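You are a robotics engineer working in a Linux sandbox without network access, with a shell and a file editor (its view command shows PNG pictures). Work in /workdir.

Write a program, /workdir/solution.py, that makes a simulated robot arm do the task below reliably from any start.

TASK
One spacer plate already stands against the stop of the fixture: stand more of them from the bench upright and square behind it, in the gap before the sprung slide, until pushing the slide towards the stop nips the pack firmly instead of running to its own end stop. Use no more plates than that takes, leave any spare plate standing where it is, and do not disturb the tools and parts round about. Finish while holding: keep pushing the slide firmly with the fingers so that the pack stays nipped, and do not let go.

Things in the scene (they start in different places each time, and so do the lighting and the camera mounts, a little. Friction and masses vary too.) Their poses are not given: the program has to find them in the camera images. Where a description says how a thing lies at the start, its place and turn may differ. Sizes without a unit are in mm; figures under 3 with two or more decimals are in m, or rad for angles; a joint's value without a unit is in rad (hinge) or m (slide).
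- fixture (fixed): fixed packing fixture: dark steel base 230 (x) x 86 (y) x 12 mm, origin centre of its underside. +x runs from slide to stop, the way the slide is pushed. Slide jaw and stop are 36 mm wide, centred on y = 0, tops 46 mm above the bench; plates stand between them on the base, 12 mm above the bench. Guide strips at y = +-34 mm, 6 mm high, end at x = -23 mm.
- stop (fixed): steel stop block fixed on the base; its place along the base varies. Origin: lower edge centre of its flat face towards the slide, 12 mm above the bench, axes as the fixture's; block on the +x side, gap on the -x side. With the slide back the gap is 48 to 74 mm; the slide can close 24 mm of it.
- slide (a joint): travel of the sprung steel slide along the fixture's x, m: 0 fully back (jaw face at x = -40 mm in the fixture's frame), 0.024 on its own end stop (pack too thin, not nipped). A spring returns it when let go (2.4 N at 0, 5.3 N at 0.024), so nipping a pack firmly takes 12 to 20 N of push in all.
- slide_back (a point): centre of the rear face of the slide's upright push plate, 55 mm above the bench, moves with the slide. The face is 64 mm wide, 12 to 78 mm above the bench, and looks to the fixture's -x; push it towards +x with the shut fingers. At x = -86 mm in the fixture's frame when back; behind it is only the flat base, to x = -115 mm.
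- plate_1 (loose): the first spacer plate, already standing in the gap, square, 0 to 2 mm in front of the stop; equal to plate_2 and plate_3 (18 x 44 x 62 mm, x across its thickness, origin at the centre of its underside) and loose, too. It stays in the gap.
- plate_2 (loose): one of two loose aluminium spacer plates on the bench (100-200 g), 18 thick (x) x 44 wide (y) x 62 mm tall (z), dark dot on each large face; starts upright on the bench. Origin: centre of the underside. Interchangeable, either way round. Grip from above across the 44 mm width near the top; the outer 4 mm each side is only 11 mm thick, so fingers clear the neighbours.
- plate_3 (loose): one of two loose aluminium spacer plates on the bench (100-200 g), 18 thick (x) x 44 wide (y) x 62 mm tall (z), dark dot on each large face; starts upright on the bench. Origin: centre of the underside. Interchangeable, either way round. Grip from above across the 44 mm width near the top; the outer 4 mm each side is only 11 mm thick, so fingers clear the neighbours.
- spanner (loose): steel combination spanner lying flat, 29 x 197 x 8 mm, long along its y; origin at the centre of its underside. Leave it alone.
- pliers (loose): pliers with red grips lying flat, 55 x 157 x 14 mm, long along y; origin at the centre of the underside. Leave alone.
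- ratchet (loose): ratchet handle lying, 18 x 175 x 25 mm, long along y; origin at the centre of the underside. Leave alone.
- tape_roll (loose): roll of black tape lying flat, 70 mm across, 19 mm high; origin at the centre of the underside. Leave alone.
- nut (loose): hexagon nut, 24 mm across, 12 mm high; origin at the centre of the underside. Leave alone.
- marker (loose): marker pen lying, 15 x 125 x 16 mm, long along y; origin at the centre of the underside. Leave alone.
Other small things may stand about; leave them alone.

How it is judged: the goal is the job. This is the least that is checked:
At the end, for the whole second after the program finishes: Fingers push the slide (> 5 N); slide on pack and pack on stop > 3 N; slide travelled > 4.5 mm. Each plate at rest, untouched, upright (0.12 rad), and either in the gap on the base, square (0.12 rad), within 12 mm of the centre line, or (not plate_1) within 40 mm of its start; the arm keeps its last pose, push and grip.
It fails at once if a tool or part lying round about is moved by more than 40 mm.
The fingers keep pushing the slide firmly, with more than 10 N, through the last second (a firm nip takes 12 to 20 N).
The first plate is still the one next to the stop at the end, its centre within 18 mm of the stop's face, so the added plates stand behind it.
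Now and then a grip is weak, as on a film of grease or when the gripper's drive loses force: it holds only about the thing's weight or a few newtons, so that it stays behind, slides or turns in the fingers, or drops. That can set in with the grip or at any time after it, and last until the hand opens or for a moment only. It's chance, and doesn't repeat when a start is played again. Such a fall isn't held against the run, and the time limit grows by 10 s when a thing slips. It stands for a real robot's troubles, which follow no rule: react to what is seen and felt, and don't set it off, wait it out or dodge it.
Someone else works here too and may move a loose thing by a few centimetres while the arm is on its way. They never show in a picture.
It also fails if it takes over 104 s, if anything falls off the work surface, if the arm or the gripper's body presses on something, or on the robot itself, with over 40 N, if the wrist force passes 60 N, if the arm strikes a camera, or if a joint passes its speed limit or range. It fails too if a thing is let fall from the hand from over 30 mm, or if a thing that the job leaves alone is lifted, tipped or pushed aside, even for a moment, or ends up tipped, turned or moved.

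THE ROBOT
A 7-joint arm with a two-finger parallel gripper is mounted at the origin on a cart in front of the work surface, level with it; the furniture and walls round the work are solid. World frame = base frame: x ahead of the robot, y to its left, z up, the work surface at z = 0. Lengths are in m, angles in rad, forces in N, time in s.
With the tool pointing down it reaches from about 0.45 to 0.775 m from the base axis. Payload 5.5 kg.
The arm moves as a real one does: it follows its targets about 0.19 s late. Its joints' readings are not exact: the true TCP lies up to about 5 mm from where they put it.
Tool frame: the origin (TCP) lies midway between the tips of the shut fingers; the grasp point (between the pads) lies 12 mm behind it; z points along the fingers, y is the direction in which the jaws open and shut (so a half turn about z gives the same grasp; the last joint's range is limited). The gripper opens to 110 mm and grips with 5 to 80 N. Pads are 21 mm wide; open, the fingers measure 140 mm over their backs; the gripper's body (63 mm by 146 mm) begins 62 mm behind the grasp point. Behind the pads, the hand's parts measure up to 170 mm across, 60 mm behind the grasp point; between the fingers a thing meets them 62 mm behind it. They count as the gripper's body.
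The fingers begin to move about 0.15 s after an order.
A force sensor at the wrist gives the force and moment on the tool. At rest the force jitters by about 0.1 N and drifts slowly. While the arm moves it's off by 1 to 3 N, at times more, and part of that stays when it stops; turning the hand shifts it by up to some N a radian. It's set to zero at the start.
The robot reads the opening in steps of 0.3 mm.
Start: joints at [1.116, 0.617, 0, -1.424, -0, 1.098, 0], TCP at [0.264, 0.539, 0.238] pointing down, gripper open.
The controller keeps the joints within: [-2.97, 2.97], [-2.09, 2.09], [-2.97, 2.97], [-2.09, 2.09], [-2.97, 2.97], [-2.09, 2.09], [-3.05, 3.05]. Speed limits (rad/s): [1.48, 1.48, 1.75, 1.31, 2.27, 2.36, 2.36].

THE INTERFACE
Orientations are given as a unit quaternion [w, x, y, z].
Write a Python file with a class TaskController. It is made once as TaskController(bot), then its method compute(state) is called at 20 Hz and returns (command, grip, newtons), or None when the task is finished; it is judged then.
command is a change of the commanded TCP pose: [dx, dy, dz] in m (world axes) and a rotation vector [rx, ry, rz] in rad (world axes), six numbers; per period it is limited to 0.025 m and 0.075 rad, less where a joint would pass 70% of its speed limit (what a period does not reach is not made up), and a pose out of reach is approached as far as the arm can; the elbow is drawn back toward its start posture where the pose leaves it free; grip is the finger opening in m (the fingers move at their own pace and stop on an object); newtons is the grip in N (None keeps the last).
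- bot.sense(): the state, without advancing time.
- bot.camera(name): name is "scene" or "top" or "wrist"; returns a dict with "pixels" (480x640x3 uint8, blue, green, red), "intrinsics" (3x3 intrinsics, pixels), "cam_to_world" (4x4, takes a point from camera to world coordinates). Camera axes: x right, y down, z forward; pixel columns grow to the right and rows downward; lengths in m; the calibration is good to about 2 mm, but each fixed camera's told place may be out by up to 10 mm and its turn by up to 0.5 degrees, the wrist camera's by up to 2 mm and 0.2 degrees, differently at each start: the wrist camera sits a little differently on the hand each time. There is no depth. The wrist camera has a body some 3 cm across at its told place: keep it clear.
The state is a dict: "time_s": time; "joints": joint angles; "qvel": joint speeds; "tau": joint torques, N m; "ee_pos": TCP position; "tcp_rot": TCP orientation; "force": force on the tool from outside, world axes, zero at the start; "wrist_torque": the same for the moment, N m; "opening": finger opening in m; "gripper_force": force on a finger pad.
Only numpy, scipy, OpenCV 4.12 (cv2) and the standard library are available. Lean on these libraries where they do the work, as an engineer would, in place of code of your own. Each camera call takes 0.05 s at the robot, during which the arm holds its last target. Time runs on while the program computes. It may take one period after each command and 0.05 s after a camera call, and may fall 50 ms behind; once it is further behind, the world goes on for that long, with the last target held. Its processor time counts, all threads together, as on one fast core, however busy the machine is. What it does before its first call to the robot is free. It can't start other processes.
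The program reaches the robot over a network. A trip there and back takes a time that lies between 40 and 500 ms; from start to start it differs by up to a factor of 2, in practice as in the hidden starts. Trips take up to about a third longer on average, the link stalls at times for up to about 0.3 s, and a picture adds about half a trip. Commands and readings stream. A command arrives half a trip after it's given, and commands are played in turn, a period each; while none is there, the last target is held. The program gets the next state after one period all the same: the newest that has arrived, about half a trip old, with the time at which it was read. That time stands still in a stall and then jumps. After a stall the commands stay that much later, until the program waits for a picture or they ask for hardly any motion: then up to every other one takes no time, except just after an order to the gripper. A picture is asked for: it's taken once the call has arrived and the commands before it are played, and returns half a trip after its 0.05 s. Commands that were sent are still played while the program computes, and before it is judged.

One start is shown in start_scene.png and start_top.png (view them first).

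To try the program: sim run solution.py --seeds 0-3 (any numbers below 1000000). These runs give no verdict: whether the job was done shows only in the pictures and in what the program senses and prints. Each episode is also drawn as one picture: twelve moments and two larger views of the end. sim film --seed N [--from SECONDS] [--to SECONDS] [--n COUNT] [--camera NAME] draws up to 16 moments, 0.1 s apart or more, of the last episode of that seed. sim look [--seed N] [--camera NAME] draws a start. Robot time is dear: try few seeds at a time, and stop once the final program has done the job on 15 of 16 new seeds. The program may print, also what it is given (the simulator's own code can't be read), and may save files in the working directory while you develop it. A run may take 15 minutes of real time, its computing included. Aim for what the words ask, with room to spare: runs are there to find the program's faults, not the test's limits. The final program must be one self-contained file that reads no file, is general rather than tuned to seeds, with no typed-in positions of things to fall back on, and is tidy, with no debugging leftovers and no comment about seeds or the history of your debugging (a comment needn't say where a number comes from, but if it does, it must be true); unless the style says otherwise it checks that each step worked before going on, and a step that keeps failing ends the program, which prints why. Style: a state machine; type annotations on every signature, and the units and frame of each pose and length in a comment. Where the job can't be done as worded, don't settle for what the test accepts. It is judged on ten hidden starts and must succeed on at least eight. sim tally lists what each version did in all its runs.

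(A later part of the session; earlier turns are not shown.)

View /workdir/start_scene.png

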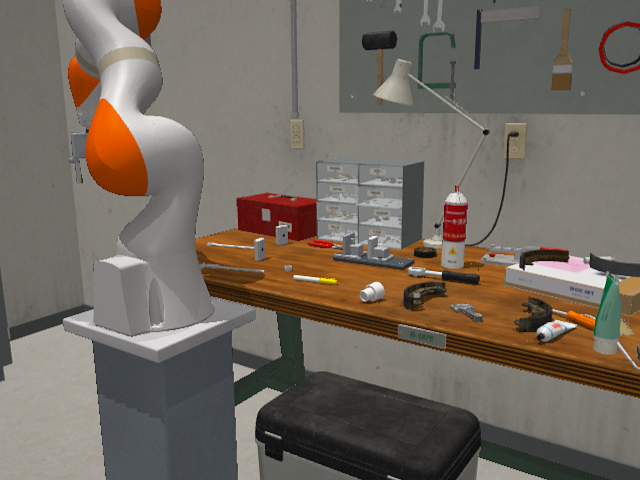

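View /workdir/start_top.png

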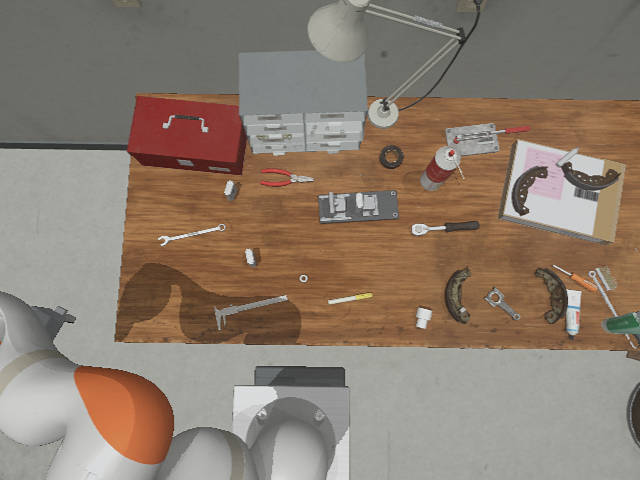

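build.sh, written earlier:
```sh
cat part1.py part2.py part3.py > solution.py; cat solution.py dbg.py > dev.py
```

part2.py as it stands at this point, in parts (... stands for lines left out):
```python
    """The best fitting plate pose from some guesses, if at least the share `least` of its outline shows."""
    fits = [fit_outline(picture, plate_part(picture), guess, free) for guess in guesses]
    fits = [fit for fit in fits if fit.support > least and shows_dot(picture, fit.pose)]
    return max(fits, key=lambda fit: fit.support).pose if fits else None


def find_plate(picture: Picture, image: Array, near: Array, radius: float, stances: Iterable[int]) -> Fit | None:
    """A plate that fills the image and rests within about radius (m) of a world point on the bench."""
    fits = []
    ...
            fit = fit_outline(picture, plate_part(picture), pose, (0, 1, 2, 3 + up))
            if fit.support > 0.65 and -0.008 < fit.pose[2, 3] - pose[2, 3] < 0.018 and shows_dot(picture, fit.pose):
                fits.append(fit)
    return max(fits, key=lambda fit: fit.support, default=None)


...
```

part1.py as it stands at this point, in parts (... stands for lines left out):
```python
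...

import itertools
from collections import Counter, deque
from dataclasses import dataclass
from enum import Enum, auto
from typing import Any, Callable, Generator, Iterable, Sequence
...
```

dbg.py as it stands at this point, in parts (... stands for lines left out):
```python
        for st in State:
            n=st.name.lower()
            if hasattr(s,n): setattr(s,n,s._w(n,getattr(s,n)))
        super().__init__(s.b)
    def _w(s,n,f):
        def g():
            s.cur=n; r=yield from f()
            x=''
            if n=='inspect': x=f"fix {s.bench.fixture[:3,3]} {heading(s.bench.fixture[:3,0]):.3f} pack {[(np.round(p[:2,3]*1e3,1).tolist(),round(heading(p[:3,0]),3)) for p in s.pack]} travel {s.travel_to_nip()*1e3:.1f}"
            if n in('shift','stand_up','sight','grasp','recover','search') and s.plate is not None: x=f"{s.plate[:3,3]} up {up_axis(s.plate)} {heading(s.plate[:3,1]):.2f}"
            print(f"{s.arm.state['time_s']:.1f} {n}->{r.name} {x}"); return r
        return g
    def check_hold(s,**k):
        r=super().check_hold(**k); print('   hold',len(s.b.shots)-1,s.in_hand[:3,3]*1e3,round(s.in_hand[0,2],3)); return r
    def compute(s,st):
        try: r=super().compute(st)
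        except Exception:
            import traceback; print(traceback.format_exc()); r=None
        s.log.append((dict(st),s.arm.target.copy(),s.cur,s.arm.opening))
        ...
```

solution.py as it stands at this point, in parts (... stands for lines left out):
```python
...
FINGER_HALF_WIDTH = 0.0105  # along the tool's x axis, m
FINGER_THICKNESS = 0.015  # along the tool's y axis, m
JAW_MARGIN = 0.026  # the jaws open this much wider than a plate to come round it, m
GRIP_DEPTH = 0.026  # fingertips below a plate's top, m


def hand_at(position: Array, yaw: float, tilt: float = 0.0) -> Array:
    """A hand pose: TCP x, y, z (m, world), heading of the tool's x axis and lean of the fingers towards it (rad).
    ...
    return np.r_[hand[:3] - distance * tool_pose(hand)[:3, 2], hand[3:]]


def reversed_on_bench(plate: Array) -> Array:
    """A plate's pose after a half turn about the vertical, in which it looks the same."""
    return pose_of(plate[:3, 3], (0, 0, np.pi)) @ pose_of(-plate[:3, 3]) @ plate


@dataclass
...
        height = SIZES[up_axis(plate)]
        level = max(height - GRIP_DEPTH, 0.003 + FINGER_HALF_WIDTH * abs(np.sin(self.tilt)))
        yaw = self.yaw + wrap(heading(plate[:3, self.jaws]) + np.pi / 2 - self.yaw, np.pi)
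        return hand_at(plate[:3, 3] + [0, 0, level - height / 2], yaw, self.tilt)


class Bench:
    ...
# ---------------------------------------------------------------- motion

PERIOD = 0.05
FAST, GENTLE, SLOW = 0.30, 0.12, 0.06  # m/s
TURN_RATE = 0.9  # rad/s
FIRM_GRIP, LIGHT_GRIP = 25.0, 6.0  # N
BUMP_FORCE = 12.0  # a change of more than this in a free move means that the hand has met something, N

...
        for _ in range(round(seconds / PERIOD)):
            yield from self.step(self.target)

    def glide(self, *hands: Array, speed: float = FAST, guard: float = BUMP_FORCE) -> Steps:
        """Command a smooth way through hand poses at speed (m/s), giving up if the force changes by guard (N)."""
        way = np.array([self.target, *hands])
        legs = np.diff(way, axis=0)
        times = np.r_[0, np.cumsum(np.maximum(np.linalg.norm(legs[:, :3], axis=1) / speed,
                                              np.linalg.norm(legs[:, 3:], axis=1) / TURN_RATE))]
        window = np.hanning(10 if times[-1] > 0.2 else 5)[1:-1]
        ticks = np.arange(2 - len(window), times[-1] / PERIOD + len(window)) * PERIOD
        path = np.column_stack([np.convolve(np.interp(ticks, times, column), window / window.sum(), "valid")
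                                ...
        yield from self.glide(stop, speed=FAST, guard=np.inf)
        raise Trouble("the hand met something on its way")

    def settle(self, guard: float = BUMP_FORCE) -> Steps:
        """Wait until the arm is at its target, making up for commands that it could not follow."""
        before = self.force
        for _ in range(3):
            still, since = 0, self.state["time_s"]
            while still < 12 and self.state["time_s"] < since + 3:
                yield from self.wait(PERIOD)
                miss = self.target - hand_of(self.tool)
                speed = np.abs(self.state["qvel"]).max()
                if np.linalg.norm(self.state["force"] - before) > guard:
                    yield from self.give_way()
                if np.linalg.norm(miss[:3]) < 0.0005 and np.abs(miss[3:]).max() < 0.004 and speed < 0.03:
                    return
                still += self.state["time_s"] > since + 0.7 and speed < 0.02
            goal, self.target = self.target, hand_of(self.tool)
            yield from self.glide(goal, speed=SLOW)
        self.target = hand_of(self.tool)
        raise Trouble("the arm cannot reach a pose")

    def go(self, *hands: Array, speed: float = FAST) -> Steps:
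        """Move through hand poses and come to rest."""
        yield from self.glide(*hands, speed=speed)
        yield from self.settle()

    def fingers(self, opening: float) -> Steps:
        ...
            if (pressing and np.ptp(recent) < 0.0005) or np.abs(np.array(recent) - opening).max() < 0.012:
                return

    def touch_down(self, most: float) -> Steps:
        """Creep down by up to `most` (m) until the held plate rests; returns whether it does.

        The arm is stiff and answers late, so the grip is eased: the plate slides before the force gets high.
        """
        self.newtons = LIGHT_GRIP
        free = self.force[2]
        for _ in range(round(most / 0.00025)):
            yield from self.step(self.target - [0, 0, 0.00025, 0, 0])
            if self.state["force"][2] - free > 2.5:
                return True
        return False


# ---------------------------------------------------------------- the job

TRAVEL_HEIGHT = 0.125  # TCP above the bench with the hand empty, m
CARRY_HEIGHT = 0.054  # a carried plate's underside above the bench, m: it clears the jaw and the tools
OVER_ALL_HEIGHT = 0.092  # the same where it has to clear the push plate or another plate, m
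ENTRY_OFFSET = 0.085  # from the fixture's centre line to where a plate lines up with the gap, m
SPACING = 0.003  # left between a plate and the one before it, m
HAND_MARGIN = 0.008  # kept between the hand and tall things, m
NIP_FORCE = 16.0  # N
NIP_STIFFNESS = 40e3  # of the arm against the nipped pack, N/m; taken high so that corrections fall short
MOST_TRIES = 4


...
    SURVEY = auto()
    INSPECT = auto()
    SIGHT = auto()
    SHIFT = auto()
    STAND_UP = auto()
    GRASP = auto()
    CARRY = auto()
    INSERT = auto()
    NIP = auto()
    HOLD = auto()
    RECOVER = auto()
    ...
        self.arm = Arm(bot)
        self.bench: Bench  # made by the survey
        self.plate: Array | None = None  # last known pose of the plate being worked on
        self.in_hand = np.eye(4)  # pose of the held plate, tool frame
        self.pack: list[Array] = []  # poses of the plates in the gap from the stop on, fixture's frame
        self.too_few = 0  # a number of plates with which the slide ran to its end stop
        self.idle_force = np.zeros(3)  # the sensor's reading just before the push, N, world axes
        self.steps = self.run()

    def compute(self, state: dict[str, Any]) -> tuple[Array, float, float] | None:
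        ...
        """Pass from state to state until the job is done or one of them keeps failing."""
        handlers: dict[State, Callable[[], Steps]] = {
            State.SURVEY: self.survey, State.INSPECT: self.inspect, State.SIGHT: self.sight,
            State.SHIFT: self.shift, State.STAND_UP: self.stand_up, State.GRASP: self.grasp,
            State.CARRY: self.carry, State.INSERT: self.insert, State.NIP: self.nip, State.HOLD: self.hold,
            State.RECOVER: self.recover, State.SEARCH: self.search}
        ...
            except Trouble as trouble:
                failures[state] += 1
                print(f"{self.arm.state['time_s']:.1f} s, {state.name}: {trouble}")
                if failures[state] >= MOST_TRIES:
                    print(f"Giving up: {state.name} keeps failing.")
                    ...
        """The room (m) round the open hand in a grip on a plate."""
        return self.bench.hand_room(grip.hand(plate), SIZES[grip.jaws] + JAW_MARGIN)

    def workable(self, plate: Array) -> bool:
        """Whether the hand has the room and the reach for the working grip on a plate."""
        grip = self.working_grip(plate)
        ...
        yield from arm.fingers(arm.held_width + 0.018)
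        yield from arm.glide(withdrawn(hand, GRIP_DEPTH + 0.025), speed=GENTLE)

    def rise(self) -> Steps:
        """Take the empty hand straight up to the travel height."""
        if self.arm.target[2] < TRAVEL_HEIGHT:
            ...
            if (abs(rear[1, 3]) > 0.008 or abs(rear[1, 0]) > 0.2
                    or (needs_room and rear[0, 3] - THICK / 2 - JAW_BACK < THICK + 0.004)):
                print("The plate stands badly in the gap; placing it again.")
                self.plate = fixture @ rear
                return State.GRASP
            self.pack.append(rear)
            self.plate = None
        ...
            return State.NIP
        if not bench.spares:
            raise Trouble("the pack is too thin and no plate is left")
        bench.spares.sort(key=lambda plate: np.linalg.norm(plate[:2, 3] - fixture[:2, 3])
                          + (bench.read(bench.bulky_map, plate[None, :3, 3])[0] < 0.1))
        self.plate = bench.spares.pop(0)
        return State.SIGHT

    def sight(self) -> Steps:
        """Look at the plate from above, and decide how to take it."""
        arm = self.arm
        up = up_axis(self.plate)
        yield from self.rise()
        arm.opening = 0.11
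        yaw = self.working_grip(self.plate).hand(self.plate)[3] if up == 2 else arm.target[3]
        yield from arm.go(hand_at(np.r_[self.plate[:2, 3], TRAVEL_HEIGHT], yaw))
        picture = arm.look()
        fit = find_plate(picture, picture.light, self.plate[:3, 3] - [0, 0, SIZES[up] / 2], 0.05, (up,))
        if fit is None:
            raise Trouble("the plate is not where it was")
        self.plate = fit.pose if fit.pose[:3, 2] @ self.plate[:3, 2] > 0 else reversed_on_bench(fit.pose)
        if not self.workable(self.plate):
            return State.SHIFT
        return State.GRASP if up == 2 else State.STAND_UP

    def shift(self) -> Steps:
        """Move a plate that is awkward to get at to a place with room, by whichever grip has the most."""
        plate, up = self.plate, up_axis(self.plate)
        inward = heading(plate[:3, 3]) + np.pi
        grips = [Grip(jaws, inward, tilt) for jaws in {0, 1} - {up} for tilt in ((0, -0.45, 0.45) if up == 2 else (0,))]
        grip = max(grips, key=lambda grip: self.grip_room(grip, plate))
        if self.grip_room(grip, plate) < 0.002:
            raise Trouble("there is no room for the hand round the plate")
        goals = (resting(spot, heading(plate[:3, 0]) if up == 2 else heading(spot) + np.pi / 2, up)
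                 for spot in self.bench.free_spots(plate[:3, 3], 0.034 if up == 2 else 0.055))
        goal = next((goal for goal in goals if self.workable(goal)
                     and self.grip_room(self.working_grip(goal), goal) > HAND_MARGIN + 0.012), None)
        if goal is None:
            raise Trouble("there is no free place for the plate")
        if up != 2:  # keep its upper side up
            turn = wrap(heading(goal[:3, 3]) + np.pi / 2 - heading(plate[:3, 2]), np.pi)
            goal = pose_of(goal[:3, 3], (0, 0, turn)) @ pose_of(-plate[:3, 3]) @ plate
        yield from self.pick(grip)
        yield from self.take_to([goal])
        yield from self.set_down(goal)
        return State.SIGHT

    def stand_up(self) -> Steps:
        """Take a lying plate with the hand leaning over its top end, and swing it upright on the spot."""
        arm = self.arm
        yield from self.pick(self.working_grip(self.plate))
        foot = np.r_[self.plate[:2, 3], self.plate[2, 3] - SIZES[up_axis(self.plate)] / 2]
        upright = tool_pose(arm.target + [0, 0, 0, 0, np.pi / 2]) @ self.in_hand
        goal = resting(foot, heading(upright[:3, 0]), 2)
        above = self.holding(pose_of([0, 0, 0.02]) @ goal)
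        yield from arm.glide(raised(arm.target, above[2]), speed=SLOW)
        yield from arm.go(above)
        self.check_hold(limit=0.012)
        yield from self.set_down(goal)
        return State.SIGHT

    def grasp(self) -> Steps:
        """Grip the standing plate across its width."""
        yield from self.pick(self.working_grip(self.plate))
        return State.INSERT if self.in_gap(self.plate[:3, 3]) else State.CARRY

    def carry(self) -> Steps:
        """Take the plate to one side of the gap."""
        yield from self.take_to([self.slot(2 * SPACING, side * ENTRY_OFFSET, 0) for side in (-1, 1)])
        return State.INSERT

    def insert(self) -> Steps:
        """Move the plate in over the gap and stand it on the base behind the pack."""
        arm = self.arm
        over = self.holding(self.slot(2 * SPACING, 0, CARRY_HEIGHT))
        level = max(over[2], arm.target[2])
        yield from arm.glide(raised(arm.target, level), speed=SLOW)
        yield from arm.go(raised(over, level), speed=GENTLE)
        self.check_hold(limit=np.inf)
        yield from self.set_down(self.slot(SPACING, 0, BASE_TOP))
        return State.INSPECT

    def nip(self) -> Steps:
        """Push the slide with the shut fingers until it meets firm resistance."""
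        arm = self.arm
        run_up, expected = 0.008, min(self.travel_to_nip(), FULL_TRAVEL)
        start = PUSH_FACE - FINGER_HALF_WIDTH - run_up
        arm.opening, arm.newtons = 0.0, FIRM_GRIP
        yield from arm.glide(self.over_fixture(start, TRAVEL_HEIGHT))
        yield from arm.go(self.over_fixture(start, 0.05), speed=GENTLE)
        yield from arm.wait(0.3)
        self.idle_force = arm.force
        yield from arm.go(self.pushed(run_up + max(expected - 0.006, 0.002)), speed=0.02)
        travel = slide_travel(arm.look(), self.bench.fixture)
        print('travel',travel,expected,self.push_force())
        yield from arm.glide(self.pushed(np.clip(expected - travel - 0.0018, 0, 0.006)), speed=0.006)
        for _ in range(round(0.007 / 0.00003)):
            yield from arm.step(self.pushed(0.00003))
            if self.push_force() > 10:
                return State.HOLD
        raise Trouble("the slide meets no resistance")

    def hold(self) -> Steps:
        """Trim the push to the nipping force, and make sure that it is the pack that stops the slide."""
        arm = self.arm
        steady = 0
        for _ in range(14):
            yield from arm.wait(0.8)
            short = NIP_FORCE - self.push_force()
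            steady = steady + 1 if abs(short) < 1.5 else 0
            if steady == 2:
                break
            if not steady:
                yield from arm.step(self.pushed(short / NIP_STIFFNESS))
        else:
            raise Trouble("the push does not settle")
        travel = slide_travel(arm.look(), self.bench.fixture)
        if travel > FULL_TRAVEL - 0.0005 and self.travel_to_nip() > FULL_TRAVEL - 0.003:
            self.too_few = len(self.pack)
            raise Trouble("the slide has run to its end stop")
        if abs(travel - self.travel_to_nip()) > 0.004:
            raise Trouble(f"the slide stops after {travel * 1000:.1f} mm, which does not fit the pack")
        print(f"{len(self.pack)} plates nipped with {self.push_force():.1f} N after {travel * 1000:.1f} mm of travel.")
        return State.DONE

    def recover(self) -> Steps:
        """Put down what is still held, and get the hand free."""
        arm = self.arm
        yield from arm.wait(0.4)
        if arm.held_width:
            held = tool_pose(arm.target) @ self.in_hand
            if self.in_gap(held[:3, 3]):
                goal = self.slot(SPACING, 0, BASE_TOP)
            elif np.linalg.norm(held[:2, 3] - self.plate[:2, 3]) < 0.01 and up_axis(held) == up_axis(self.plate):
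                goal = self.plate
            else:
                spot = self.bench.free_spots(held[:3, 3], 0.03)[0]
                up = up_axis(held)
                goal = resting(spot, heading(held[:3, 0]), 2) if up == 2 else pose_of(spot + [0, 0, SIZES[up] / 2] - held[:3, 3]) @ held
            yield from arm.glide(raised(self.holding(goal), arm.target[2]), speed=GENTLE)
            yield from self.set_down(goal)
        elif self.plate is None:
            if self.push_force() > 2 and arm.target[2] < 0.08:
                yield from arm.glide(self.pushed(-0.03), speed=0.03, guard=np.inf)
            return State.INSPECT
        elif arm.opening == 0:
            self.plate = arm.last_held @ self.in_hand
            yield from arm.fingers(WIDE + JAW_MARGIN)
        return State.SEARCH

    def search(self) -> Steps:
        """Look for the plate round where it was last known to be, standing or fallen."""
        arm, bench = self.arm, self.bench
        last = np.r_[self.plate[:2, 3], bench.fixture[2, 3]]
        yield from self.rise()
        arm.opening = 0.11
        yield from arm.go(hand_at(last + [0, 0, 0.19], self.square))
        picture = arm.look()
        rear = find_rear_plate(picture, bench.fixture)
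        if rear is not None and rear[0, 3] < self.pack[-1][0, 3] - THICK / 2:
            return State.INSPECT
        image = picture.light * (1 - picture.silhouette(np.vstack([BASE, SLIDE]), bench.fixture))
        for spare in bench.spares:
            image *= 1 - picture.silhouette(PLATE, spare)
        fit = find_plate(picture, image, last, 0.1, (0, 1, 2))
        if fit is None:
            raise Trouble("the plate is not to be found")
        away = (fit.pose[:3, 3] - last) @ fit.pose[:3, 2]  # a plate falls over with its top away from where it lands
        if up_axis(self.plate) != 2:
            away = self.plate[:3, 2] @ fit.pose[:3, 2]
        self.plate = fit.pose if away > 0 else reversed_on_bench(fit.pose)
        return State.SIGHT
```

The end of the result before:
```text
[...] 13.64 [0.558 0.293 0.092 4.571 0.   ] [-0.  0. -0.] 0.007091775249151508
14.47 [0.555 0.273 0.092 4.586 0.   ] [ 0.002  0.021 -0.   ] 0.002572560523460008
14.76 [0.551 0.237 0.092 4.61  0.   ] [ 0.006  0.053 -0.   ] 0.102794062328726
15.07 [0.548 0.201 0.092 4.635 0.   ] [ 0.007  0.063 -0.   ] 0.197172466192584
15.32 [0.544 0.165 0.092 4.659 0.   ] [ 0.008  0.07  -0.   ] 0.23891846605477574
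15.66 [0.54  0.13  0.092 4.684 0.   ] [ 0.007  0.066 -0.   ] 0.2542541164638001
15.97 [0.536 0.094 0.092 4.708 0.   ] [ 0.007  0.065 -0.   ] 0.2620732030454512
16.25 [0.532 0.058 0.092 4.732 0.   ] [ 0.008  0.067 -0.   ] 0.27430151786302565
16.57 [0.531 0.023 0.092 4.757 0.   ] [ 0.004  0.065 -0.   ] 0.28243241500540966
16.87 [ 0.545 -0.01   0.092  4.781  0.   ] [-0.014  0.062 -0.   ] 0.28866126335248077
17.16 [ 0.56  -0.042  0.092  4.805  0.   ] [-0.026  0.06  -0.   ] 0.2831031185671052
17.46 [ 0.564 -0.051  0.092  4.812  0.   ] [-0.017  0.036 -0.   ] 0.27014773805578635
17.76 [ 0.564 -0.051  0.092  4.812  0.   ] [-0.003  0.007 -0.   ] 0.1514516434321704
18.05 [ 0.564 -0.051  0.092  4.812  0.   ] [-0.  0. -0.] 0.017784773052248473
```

```bash
cd /workdir; python3 - <<'E'
s=open('part3.py').read()
def rep(a,b):
    global s
    assert s.count(a)==1,(s.count(a),a); s=s.replace(a,b)
def between(a,b,new):
    global s
    i=s.index(a); j=s.index(b,i) if b else len(s); s=s[:i]+new+s[j:]
s="\n\n"+s
rep('''GRIP_DEPTH = 0.026  # fingertips below a plate's top, m
''','''GRIP_DEPTH = 0.026  # fingertips below a plate's top, m
GRIP_SETBACK = 0.003  # of the fingers from a plate's middle, so that they do not stand out towards the pack, m
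''')
rep('''        return hand_at(plate[:3, 3] + [0, 0, level - height / 2], yaw, self.tilt)
''','''        if abs(wrap(yaw - heading(plate[:3, 3]))) < 0.5:  # too near the last joint's limit
            yaw += np.pi
        back = GRIP_SETBACK if height == TALL else 0.0
        return hand_at(plate[:3, 3] + [-back * np.cos(yaw), -back * np.sin(yaw), level - height / 2], yaw, self.tilt)
''')
rep('''def reversed_on_bench(plate: Array) -> Array:
    """A plate's pose after a half turn about the vertical, in which it looks the same."""
    return pose_of(plate[:3, 3], (0, 0, np.pi)) @ pose_of(-plate[:3, 3]) @ plate
''','''def elbow_angle(hand: Array) -> float:
    """About how far the elbow is bent at a hand pose, rad."""
    span = np.linalg.norm(withdrawn(hand, 0.284)[:3] - [0, 0, 0.36])  # from the shoulder to the wrist, m
    return float(2 * np.arccos(min(span / 0.82, 0.98)))


def turned(plate: Array, angle: float) -> Array:
    """A plate's pose after a turn (rad) about the vertical through its centre."""
    return pose_of(plate[:3, 3], (0, 0, angle)) @ pose_of(-plate[:3, 3]) @ plate


def laid_at(plate: Array, spot: Array) -> Array:
    """The resting pose on a world point (m) with the same side up and the same heading as a plate's pose."""
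    up = up_axis(plate)
    level = Rotation.align_vectors([0, 0, np.sign(plate[2, up])], plate[:3, up])[0] * Rotation.from_matrix(plate[:3, :3])
    return pose_of(spot + [0, 0, SIZES[up] / 2], level.as_rotvec())
''')
rep('''FAST, GENTLE, SLOW = 0.30, 0.12, 0.06  # m/s
TURN_RATE = 0.9  # rad/s
FIRM_GRIP, LIGHT_GRIP = 25.0, 6.0  # N''','''FAST, GENTLE, SLOW = 0.35, 0.12, 0.06  # m/s
TURN_RATE, ELBOW_RATE = 1.1, 0.65  # rad/s
FIRM_GRIP, LIGHT_GRIP = 18.0, 6.0  # N; with either, a plate slides in the fingers before the wrist is overloaded''')
rep('''        way = np.array([self.target, *hands])
        legs = np.diff(way, axis=0)
        times = np.r_[0, np.cumsum(np.maximum(np.linalg.norm(legs[:, :3], axis=1) / speed,
                                              np.linalg.norm(legs[:, 3:], axis=1) / TURN_RATE))]
''','''        way = np.vstack([np.linspace(a, b, 6) for a, b in zip([self.target, *hands], hands)])
        legs = np.diff(way, axis=0)
        times = np.r_[0, np.cumsum(np.max([np.linalg.norm(legs[:, :3], axis=1) / speed,
                                           np.linalg.norm(legs[:, 3:] * [1, 1.5], axis=1) / TURN_RATE,
                                           np.abs(np.diff([elbow_angle(hand) for hand in way])) / ELBOW_RATE], axis=0))]
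''')
between("    def settle(","    def go(",'''    def settle(self, guard: float = BUMP_FORCE) -> Steps:
        """Wait until the arm is at its target, making up for commands that it could not follow."""
        before = self.force
        for _ in range(3):
            since = self.state["time_s"]
            while self.state["time_s"] < since + 1.8:
                yield from self.wait(PERIOD)
                if np.linalg.norm(self.state["force"] - before) > guard:
                    yield from self.give_way()
                miss = self.target - hand_of(self.tool)
                if np.linalg.norm(miss[:3]) < 0.001 and np.abs(miss[3:]).max() < 0.006:
                    return
            goal, self.target = self.target, hand_of(self.tool)
            yield from self.glide(goal, speed=GENTLE)
        yield from self.wait(1.0)
        self.target = hand_of(self.tool)
        raise Trouble("the arm cannot reach a pose")

''')
between("    def touch_down(","# ---------------------------------------------------------------- the job",'''    def touch_down(self, most: float) -> Steps:
        """Creep down by up to `most` (m) until the held plate rests; returns whether it does.

        The arm is stiff and answers late, so the grip is eased: the plate slides before the force gets high.
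        """
        self.newtons = LIGHT_GRIP
        free, stride = self.force[2], 0.0003
        for _ in range(round(most / stride)):
            yield from self.step(self.target - [0, 0, stride, 0, 0])
            if self.force[2] - free > 1.2:
                return True
        return False


''')
between("CARRY_HEIGHT = ","MOST_TRIES",'''CARRY_HEIGHT = 0.032  # a carried plate's underside above the bench, m: it clears the tools and has little to fall
OVER_ALL_HEIGHT = 0.092  # the same where it has to clear the push plate or another plate, m
ENTRY_OFFSET = 0.085  # from the fixture's centre line to where a plate lines up with the gap, m
SPACING = 0.0025  # left between a plate and the one before it, m
ENTRY_SPACING = 0.006  # the same while it is moved in, m
HAND_MARGIN = 0.008  # kept between the hand and tall things, m
PUSH_REACH = 0.014  # from the TCP to where the tapered fingers meet the push plate, m along the tool's x axis
NIP_FORCE = 16.0  # N
''')
rep('''    SHIFT = auto()
    STAND_UP = auto()
    GRASP = auto()
''','''    GRASP = auto()
    SHIFT = auto()
    STAND_UP = auto()
''')
rep('''        self.in_hand = np.eye(4)''','''        self.grip = Grip(1, 0.0)  # how that plate is to be taken
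        self.purpose = State.CARRY  # and what is then done with it
        self.in_hand = np.eye(4)''')
rep('''        self.steps = self.run()''','''        self.idle_travel = 0.0  # the slide's travel as measured just before the push, m
        self.steps = self.run()''')
rep("State.SHIFT: self.shift, State.STAND_UP: self.stand_up, State.GRASP: self.grasp,","State.GRASP: self.grasp, State.SHIFT: self.shift, State.STAND_UP: self.stand_up,")
between("    def workable(","    def rise(",'''    def working_room(self, plate: Array) -> float:
        """The room (m) for the working grip on a plate and for what follows it; 0 if it is out of reach."""
        grip = self.working_grip(plate)
        room = self.grip_room(grip, plate)
        if up_axis(plate) == 2:
            return room
        if abs(wrap(grip.yaw - heading(plate[:3, 3]), np.pi)) < 1.1:  # the hand can lean far only across the arm's reach
            return 0.0
        return min(room, self.bench.hand_room(grip.hand(plate) + [0, 0, 0.02, 0, np.pi / 2], WIDE + JAW_MARGIN))

    def plan(self, plate: Array) -> tuple[Grip, State]:
        """How to take a plate and what to do with it: one that is awkward to get at is shifted first."""
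        up = up_axis(plate)
        if up == 2 and self.in_gap(plate[:3, 3]):
            return self.working_grip(plate), State.INSERT
        if self.working_room(plate) > HAND_MARGIN:
            return self.working_grip(plate), State.CARRY if up == 2 else State.STAND_UP
        tilts = (0, -0.2, -0.45, 0.2, 0.45) if up == 2 else (0,)
        grips = [Grip(jaws, heading(plate[:3, 3]) + np.pi, tilt) for tilt in tilts for jaws in {0, 1} - {up}]
        return max(grips, key=lambda grip: min(self.grip_room(grip, plate), 0.025)), State.SHIFT

    def holding(self, goal: Array, yaw: float) -> Array:
        """The hand pose that gives the held plate a pose, whichever way round brings it nearer to a heading (rad)."""
        hands = [hand_of(pose @ np.linalg.inv(self.in_hand)) for pose in (goal, turned(goal, np.pi))]
        return min(hands, key=lambda hand: abs(wrap(hand[3] - yaw)))

    # ---- handling, shared by the states

    def check_hold(self, limit: float = 0.005) -> None:
        """Measure the plate's pose in the fingers, and make sure that no corner has moved by over limit (m)."""
        picture = self.arm.look()
        expected = picture.tool @ self.in_hand
        guesses = [pose_of([0, 0, -sag]) @ expected for sag in (0, 0.01, 0.02, 0.03)]
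        plate = best_plate(picture, guesses, (0, 1, 2, 3 + self.grip.jaws), 0.5)
        if plate is None:
            raise Trouble("the plate does not show in the fingers")
        moved = np.linalg.norm(apply(plate, PLATE[0]) - apply(expected, PLATE[0]), axis=1).max()
        if moved > 0.002:
            self.in_hand = np.linalg.inv(picture.tool) @ plate
        if moved > limit:
            raise Trouble(f"the plate has slid by {moved * 1000:.0f} mm in the fingers")

    def take_to(self, goals: Sequence[Array], yaw: float) -> Steps:
        """Lift the held plate and take it low over the bench to above one of some resting poses.

        yaw (rad, world) is about the heading that the hand is to have there.
        """
        arm = self.arm
        way, clear = self.bench.route(arm.target[:3], np.array([goal[:3, 3] for goal in goals]))
        goal = min(goals, key=lambda pose: np.linalg.norm(pose[:2, 3] - way[1, :2]))
        end = self.holding(pose_of([0, 0, CARRY_HEIGHT]) @ goal, yaw)
        level = end[2] + (0 if clear else OVER_ALL_HEIGHT - CARRY_HEIGHT)
        start = raised(arm.target, level)
        yield from arm.go(start, speed=GENTLE)
        self.check_hold()
        first, second = np.linalg.norm(np.diff([start[:2], way[0, :2], end[:2]], axis=0), axis=1)
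        bend = np.r_[way[0, :2], level, (start + (end - start) * first / (first + second + 1e-9))[3:]]
        yield from arm.go(bend, raised(end, level), end, speed=GENTLE)
        self.check_hold()

    def set_down(self, goal: Array) -> Steps:
        """Lower the held plate to a resting pose below it, let go and draw the fingers off it."""
        arm = self.arm
        hand = self.holding(goal, arm.target[3])
        yield from arm.go(raised(hand, hand[2] + 0.002), speed=SLOW)
        if not (yield from arm.touch_down(0.01)):
            print("No touch was felt, but the plate is down to the level of the surface.")
        self.plate = tool_pose(hand) @ self.in_hand
        yield from arm.fingers(arm.held_width + JAW_MARGIN)
        yield from arm.glide(withdrawn(hand, READY_DISTANCE), speed=GENTLE)

''')
rep("HAND_MARGIN = 0.008","READY_DISTANCE = GRIP_DEPTH + 0.022  # from a grip back along the fingers to where the plate is looked at, m\nHAND_MARGIN = 0.008")
rep('''                self.plate = fixture @ rear
                return State.GRASP''','''                self.plate = fixture @ rear
                return State.SIGHT''')
rep('''np.linalg.norm(plate[:2, 3] - fixture[:2, 3])
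                          + (bench.read(bench.bulky_map, plate[None, :3, 3])[0] < 0.1))''','''np.linalg.norm(plate[:2, 3] - fixture[:2, 3])
                          + (bench.read(bench.bulky_map, plate[:3, 3]) < 0.11))  # near and in the open first''')
between("    def sight(",None,'''    def sight(self) -> Steps:
        """Bring the hand close above the plate, and look until it is ready to take the plate where it is now."""
        arm = self.arm
        for _ in range(4):
            self.grip, self.purpose = self.plan(self.plate)
            ready = withdrawn(self.grip.hand(self.plate), READY_DISTANCE)
            yield from self.rise()
            arm.opening = SIZES[self.grip.jaws] + JAW_MARGIN
            yield from arm.glide(raised(ready, TRAVEL_HEIGHT))
            yield from arm.go(ready, speed=GENTLE)
            picture, up = arm.look(), up_axis(self.plate)
            if self.purpose is State.INSERT:
                plate = best_plate(picture, [self.plate], (0, 1, 5), 0.45)
            else:
                plate = find_plate(picture, self.off_fixture(picture), self.plate[:3, 3] - [0, 0, SIZES[up] / 2], 0.05, (up,))
            if plate is None:
                raise Trouble("the plate is not where it was")
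            self.plate = plate if plate[:3, 2] @ self.plate[:3, 2] > 0 else turned(plate, np.pi)
            change = withdrawn(self.grip.hand(self.plate), READY_DISTANCE) - ready
            room = self.grip_room(self.grip, self.plate) if self.purpose is State.SHIFT else self.working_room(self.plate)
            if (np.linalg.norm(change[:2]) < 0.012 and abs(change[3]) < 0.25
                    and (room > HAND_MARGIN / 2 or self.purpose is State.INSERT)):
                return State.GRASP
        raise Trouble("there is no room for the hand round the plate")

    def grasp(self) -> Steps:
        """Come down round the plate and grip it."""
        arm = self.arm
        hand, width = self.grip.hand(self.plate), SIZES[self.grip.jaws]
        yield from arm.go(withdrawn(hand, GRIP_DEPTH + 0.016), hand, speed=SLOW)
        self.in_hand, arm.last_held = np.linalg.inv(tool_pose(hand)) @ self.plate, arm.tool
        yield from arm.fingers(0.0)
        if abs(arm.state["opening"] - width) > 0.003 or arm.state["gripper_force"] < FIRM_GRIP / 2:
            raise Trouble("the fingers have not closed firmly and squarely on the plate")
        arm.held_width = width
        return self.purpose

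    def shift(self) -> Steps:
        """Move the held plate to the nearest place where there is room to work on it."""
        lying = up_axis(self.plate) != 2
        for spot in self.bench.free_spots(self.plate[:3, 3], 0.055 if lying else 0.034):
            turn = wrap(heading(spot) + np.pi / 2 - heading(self.plate[:3, 2]), np.pi) if lying else 0.0
            goal = turned(laid_at(self.plate, spot), turn)
            if self.working_room(goal) > HAND_MARGIN + 0.01:
                yield from self.take_to([goal], self.arm.target[3] + turn)
                yield from self.set_down(goal)
                return State.SIGHT
        raise Trouble("there is no free place for the plate")

    def stand_up(self) -> Steps:
        """Swing a plate that was gripped lying, with the hand leaning over its top end, upright on the spot."""
        arm = self.arm
        foot = self.plate[:3, 3] - [0, 0, SIZES[up_axis(self.plate)] / 2]
        goal = laid_at(tool_pose(arm.target + [0, 0, 0, 0, np.pi / 2]) @ self.in_hand, foot)
        above = self.holding(pose_of([0, 0, 0.015]) @ goal, arm.target[3])
        yield from arm.glide(raised(arm.target, above[2]), speed=GENTLE)
        yield from arm.go(above)
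        self.check_hold(limit=0.012)
        yield from self.set_down(goal)
        return State.SIGHT

    def carry(self) -> Steps:
        """Take the plate to one side of the gap."""
        yield from self.take_to([self.slot(ENTRY_SPACING, side * ENTRY_OFFSET, 0) for side in (-1, 1)], self.square)
        return State.INSERT

    def insert(self) -> Steps:
        """Move the plate sideways into the gap and stand it on the base behind the pack."""
        arm = self.arm
        over = self.holding(self.slot(ENTRY_SPACING, 0, CARRY_HEIGHT), self.square)
        yield from arm.glide(raised(arm.target, over[2]), over, speed=GENTLE)
        yield from self.set_down(self.slot(SPACING, 0, BASE_TOP))
        return State.INSPECT

    def nip(self) -> Steps:
        """Push the slide with the shut fingers until it has nearly closed up the pack."""
        arm = self.arm
        run_up, expected = 0.007, self.travel_to_nip()
        start = PUSH_FACE - PUSH_REACH - run_up
        arm.opening, arm.newtons = 0.0, FIRM_GRIP
        yield from arm.glide(self.over_fixture(start, TRAVEL_HEIGHT))
        yield from arm.go(self.over_fixture(start, 0.05), speed=GENTLE)
        self.idle_travel = slide_travel(arm.look(), self.bench.fixture)
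        yield from arm.wait(0.25)
        self.idle_force = arm.force
        yield from arm.glide(self.pushed(run_up + expected - 0.005), speed=0.02)
        yield from arm.wait(0.3)
        travel = slide_travel(arm.look(), self.bench.fixture) - self.idle_travel
        yield from arm.glide(self.pushed(np.clip(expected - travel - 0.0005, 0, 0.007)), speed=0.008, guard=np.inf)
        return State.HOLD

    def hold(self) -> Steps:
        """Build the push up to the nipping force, and make sure that it is the pack that stops the slide."""
        arm = self.arm
        steady = 0
        for _ in range(16):
            yield from arm.wait(0.8)
            force = self.push_force()
            steady = steady + 1 if abs(force - NIP_FORCE) < 1.3 else 0
            if steady == 2:
                break
            if not steady:  # the arm is a spring between its target and the hand
                lead = (arm.target[:3] - arm.tool[:3, 3]) @ self.bench.fixture[:3, 0]
                give = np.clip(lead / max(force, 1), 3e-5, 1.2e-4)  # m/N
                yield from arm.step(self.pushed(0.9 * give * (NIP_FORCE - force)))
        else:
            raise Trouble("the push does not settle")
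        travel = slide_travel(arm.look(), self.bench.fixture) - self.idle_travel
        if travel > FULL_TRAVEL - 0.0005 and self.travel_to_nip() > FULL_TRAVEL - 0.002:
            self.too_few = len(self.pack)
            raise Trouble("the slide has run to its end stop")
        if abs(travel - self.travel_to_nip()) > 0.004:
            raise Trouble(f"the slide stops after {travel * 1000:.1f} mm, which does not fit the pack")
        print(f"{len(self.pack)} plates nipped with {force:.1f} N after {travel * 1000:.1f} mm of travel.")
        return State.DONE

    def recover(self) -> Steps:
        """Get the hand free: put down what it still holds, or draw it back from the slide."""
        arm = self.arm
        yield from arm.wait(0.6)
        if self.plate is None:
            if arm.opening == 0 and arm.target[2] < 0.08:
                yield from arm.go(self.over_fixture(PUSH_FACE - PUSH_REACH - 0.007, arm.target[2]), speed=0.03, guard=np.inf)
            return State.INSPECT
        if arm.held_width and arm.state["gripper_force"] > 0.5:
            with suppress(Trouble):
                self.check_hold()
            held = arm.tool @ self.in_hand
            if self.in_gap(held[:3, 3]):
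                goal = self.slot(SPACING, 0, BASE_TOP)
            elif np.linalg.norm(held[:2, 3] - self.plate[:2, 3]) < 0.012:
                goal = laid_at(held, self.plate[:3, 3] - [0, 0, SIZES[up_axis(self.plate)] / 2])
            else:
                goal = laid_at(held, self.bench.free_spots(held[:3, 3], 0.03)[0])
            hand = self.holding(goal, arm.target[3])
            level = max(arm.target[2], hand[2] + 0.005)
            yield from arm.glide(raised(arm.target, level), raised(hand, level), speed=SLOW)
            yield from self.set_down(goal)
            return State.INSPECT if self.in_gap(goal[:3, 3]) else State.SIGHT
        if arm.opening == 0:
            self.plate = arm.last_held @ self.in_hand
            yield from arm.fingers(SIZES[self.grip.jaws] + JAW_MARGIN)
        return State.SEARCH

    def search(self) -> Steps:
        """Look for the plate round where it was last known to be, standing or fallen."""
        arm, bench = self.arm, self.bench
        last = np.r_[self.plate[:2, 3], bench.fixture[2, 3]]
        yield from self.rise()
        arm.opening = 0.11
        yield from arm.go(hand_at(last + [0, 0, 0.17], self.square))
        picture = arm.look()
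        rear = find_rear_plate(picture, bench.fixture)
        if rear is not None and rear[0, 3] < self.pack[-1][0, 3] - THICK / 2:
            return State.INSPECT
        plate = find_plate(picture, self.off_fixture(picture), last, 0.1, (0, 1, 2))
        if plate is None:
            raise Trouble("the plate is not to be found")
        # A plate falls over with its top away from where it lands.
        top_end = plate[:3, 3] - last if up_axis(self.plate) == 2 else self.plate[:3, 2]
        self.plate = plate if top_end @ plate[:3, 2] > 0 else turned(plate, np.pi)
        return State.SIGHT
''')
rep('''    def rise(self)''','''    def off_fixture(self, picture: Picture) -> Array:
        """A picture's map of light metal, less the fixture and the spare plates."""
        image = picture.light * (1 - picture.silhouette(np.vstack([BASE, SLIDE]), self.bench.fixture))
        for spare in self.bench.spares:
            image *= 1 - picture.silhouette(PLATE, spare)
        return image

    def rise(self)''')
rep('''speed: float = FAST) -> Steps:
        """Move through hand poses and come to rest."""
        yield from self.glide(*hands, speed=speed)
        yield from self.settle()''','''speed: float = FAST, guard: float = BUMP_FORCE) -> Steps:
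        """Move through hand poses as glide does, and wait for the arm to get there."""
        yield from self.glide(*hands, speed=speed, guard=guard)
        yield from self.settle(guard)''')
open('part3.py','w').write(s)
s=open('part2.py').read()
rep("stances: Iterable[int]) -> Fit | None:","stances: Iterable[int]) -> Array | None:")
rep("    return max(fits, key=lambda fit: fit.support, default=None)","    return max(fits, key=lambda fit: fit.support).pose if fits else None")
s=s.rstrip()+"\n"
open('part2.py','w').write(s)
s=open('part1.py').read()
rep("from dataclasses","from contextlib import suppress\nfrom dataclasses")
open('part1.py','w').write(s)
s=open('dbg.py').read()
rep("        super().__init__(s.b)","""        super().__init__(s.b)
        global best_plate, slide_travel
        st0=slide_travel
        def st(p,f):
            r=st0(p,f); print('   travel',round(r*1e3,1)); return r
        slide_travel=st""")
rep("def check_hold(s,**k):\n        r=super().check_hold(**k); print('   hold',len(s.b.shots)-1,s.in_hand[:3,3]*1e3,round(s.in_hand[0,2],3)); return r","def check_hold(s,**k):\n        o=s.in_hand\n        try: super().check_hold(**k)\n        finally:\n            if o is not s.in_hand: print('   hold',len(s.b.shots)-1,o[:3,3]*1e3,s.in_hand[:3,3]*1e3,round(s.in_hand[0,2]-o[0,2],3))")
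rep("""and s.plate is not None: x=f"{s.plate[:3,3]} up {up_axis(s.plate)} {heading(s.plate[:3,1]):.2f}\"""","""and s.plate is not None: x=f"{s.plate[:3,3]} up {up_axis(s.plate)} {heading(s.plate[:3,1]):.2f} z{s.plate[:3,2].round(1)} {s.grip.jaws} {s.grip.tilt:.2f}\"""")
s=s.replace("'sight','grasp',","'sight',")
open('dbg.py','w').write(s)
E
sh build.sh; sim run dev.py --seeds 0-3
```

```text
seed 0: ran (68.83 s, 1.5 s of it while the program computed)
  peaks (forces smoothed over 0.04 s; joint_speed as a share of its limit): {'wrist_N': 17.4, 'joint_speed': 0.57}
  printed:
    0.0 survey->INSPECT 
    4.1 inspect->SIGHT fix [ 0.6491 -0.0453  0.002 ] -1.471 pack [([21.2, 3.1], 0.015)] travel 53.2
    7.3 sight->GRASP [0.5577 0.2936 0.0306] up 2 3.00 z[0. 0. 1.] 1 0.00
    9.9 grasp->CARRY 
    15.9 carry->INSERT 
    21.2 insert->INSPECT 
    22.8 inspect->SIGHT fix [ 0.649  -0.0453  0.0021] -1.471 pack [([21.2, 3.1], 0.015), ([1.1, 1.2], 0.004)] travel 35.2
    26.8 sight->GRASP [0.686  0.2076 0.0322] up 2 -3.05 z[0. 0. 1.] 0 -0.20
    29.7 grasp->SHIFT 
    37.5 shift->SIGHT [0.654  0.2076 0.0331] up 2 -3.05 z[0. 0. 1.] 0 -0.20
    41.3 sight->GRASP [0.6565 0.2062 0.0306] up 2 -3.06 z[0. 0. 1.] 1 0.00
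    43.9 grasp->CARRY 
    49.5 carry->INSERT 
    54.2 insert->INSPECT 
    55.6 inspect->NIP fix [ 0.649  -0.0454  0.002 ] -1.471 pack [([21.2, 3.1], 0.015), ([1.1, 1.2], 0.004), ([-18.8, 0.5], 0.012)] travel 17.2
       travel 0.4
       travel 11.6
    61.8 nip->HOLD 
       travel 18.2
    3 plates nipped with 15.9 N after 17.8 mm of travel.
    67.3 hold->DONE 
    saved 30fedc
seed 1: ran (9.1 s, 0.57 s of it while the program computed)
  peaks (forces smoothed over 0.04 s; joint_speed as a share of its limit): {'wrist_N': 2.71, 'joint_speed': 0.45}
  printed:
    0.0 survey->INSPECT 
    3.8 s, INSPECT: no upright plate shows in the gap
    4.4 recover->INSPECT 
    5.1 s, INSPECT: no upright plate shows in the gap
    5.8 recover->INSPECT 
    6.4 s, INSPECT: no upright plate shows in the gap
    7.0 recover->INSPECT 
    7.6 s, INSPECT: no upright plate shows in the gap
    Giving up: INSPECT keeps failing.
    saved 47ffcb
seed 2: ran (82.06 s, 2.34 s of it while the program computed)
  peaks (forces smoothed over 0.04 s; joint_speed as a share of its limit): {'wrist_N': 18.71, 'joint_speed': 0.62}; upsets: ['plate_2 was moved 19 mm at 2.5 s']
  printed:
    0.0 survey->INSPECT 
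    4.3 inspect->SIGHT fix [ 0.6159 -0.0614 -0.0004] -1.286 pack [([23.3, -2.6], 0.016)] travel 55.3
    9.9 sight->GRASP [0.5472 0.1764 0.0296] up 2 2.49 z[0. 0. 1.] 1 0.00
    13.6 s, GRASP: the fingers have not closed firmly and squarely on the plate
    14.9 recover->SEARCH [0.5471 0.1764 0.0303] up 2 2.49 z[0. 0. 1.] 1 0.00
    18.0 search->SIGHT [0.5505 0.176  0.029 ] up 2 2.48 z[0. 0. 1.] 1 0.00
    21.5 sight->GRASP [0.5477 0.1759 0.0293] up 2 2.49 z[0. 0. 1.] 1 0.00
    24.1 grasp->CARRY 
    29.8 carry->INSERT 
    35.2 insert->INSPECT 
    37.0 inspect->SIGHT fix [ 0.6158 -0.0614 -0.0002] -1.286 pack [([23.3, -2.6], 0.016), ([3.2, 1.2], 0.022)] travel 37.3
    41.1 sight->GRASP [0.686  0.1812 0.0298] up 2 -2.93 z[0. 0. 1.] 0 -0.20
    43.7 grasp->SHIFT 
       hold 10 [3.9335 0.     4.3043] [ 3.8042 -0.5563  2.4519] 0.011
    50.7 shift->SIGHT [0.67   0.1652 0.0308] up 2 -2.93 z[-0.  0.  1.] 0 -0.20
    54.5 sight->GRASP [0.6731 0.1638 0.0286] up 2 -2.94 z[0. 0. 1.] 1 0.00
    57.3 grasp->CARRY 
    63.5 carry->INSERT 
    68.6 insert->INSPECT 
    70.2 inspect->NIP fix [ 0.6157 -0.0613 -0.0005] -1.286 pack [([23.3, -2.6], 0.016), ([3.2, 1.2], 0.022), ([-16.6, 0.8], 0.022)] travel 19.3
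       travel 2.0
       travel 15.0
    76.7 nip->HOLD 
       travel 20.2
    3 plates nipped with 16.7 N after 18.2 mm of travel.
    80.5 hold->DONE 
    saved ccb8fa
seed 3: ran (38.97 s, 0.85 s of it while the program computed)
  peaks (forces smoothed over 0.04 s; joint_speed as a share of its limit): {'wrist_N': 19.54, 'joint_speed': 0.5}; upsets: ['plate_2 was moved 25 mm at 1.8 s']
  printed:
    0.0 survey->INSPECT 
    4.4 inspect->SIGHT fix [ 0.5108 -0.2266  0.0015] -1.445 pack [([5.2, 0.7], 0.002)] travel 37.2
    10.1 sight->GRASP [0.4356 0.2392 0.0303] up 2 -2.82 z[0. 0. 1.] 1 0.00
    12.6 grasp->CARRY 
    19.5 carry->INSERT 
    24.5 insert->INSPECT 
    25.8 inspect->NIP fix [ 0.5109 -0.2265  0.0016] -1.445 pack [([5.2, 0.7], 0.002), ([-15.0, 0.1], 0.003)] travel 19.2
       travel 0.6
       travel 12.8
    32.1 nip->HOLD 
       travel 20.2
    2 plates nipped with 16.3 N after 19.6 mm of travel.
    37.5 hold->DONE 
    saved b777cd
seed 0 drawn, picture: /workdir/pics/film_22_0.png
seed 1 drawn, picture: /workdir/pics/film_22_1.png
seed 2 drawn, picture: /workdir/pics/film_22_2.png
seed 3 drawn, picture: /workdir/pics/film_22_3.png
4 run
```

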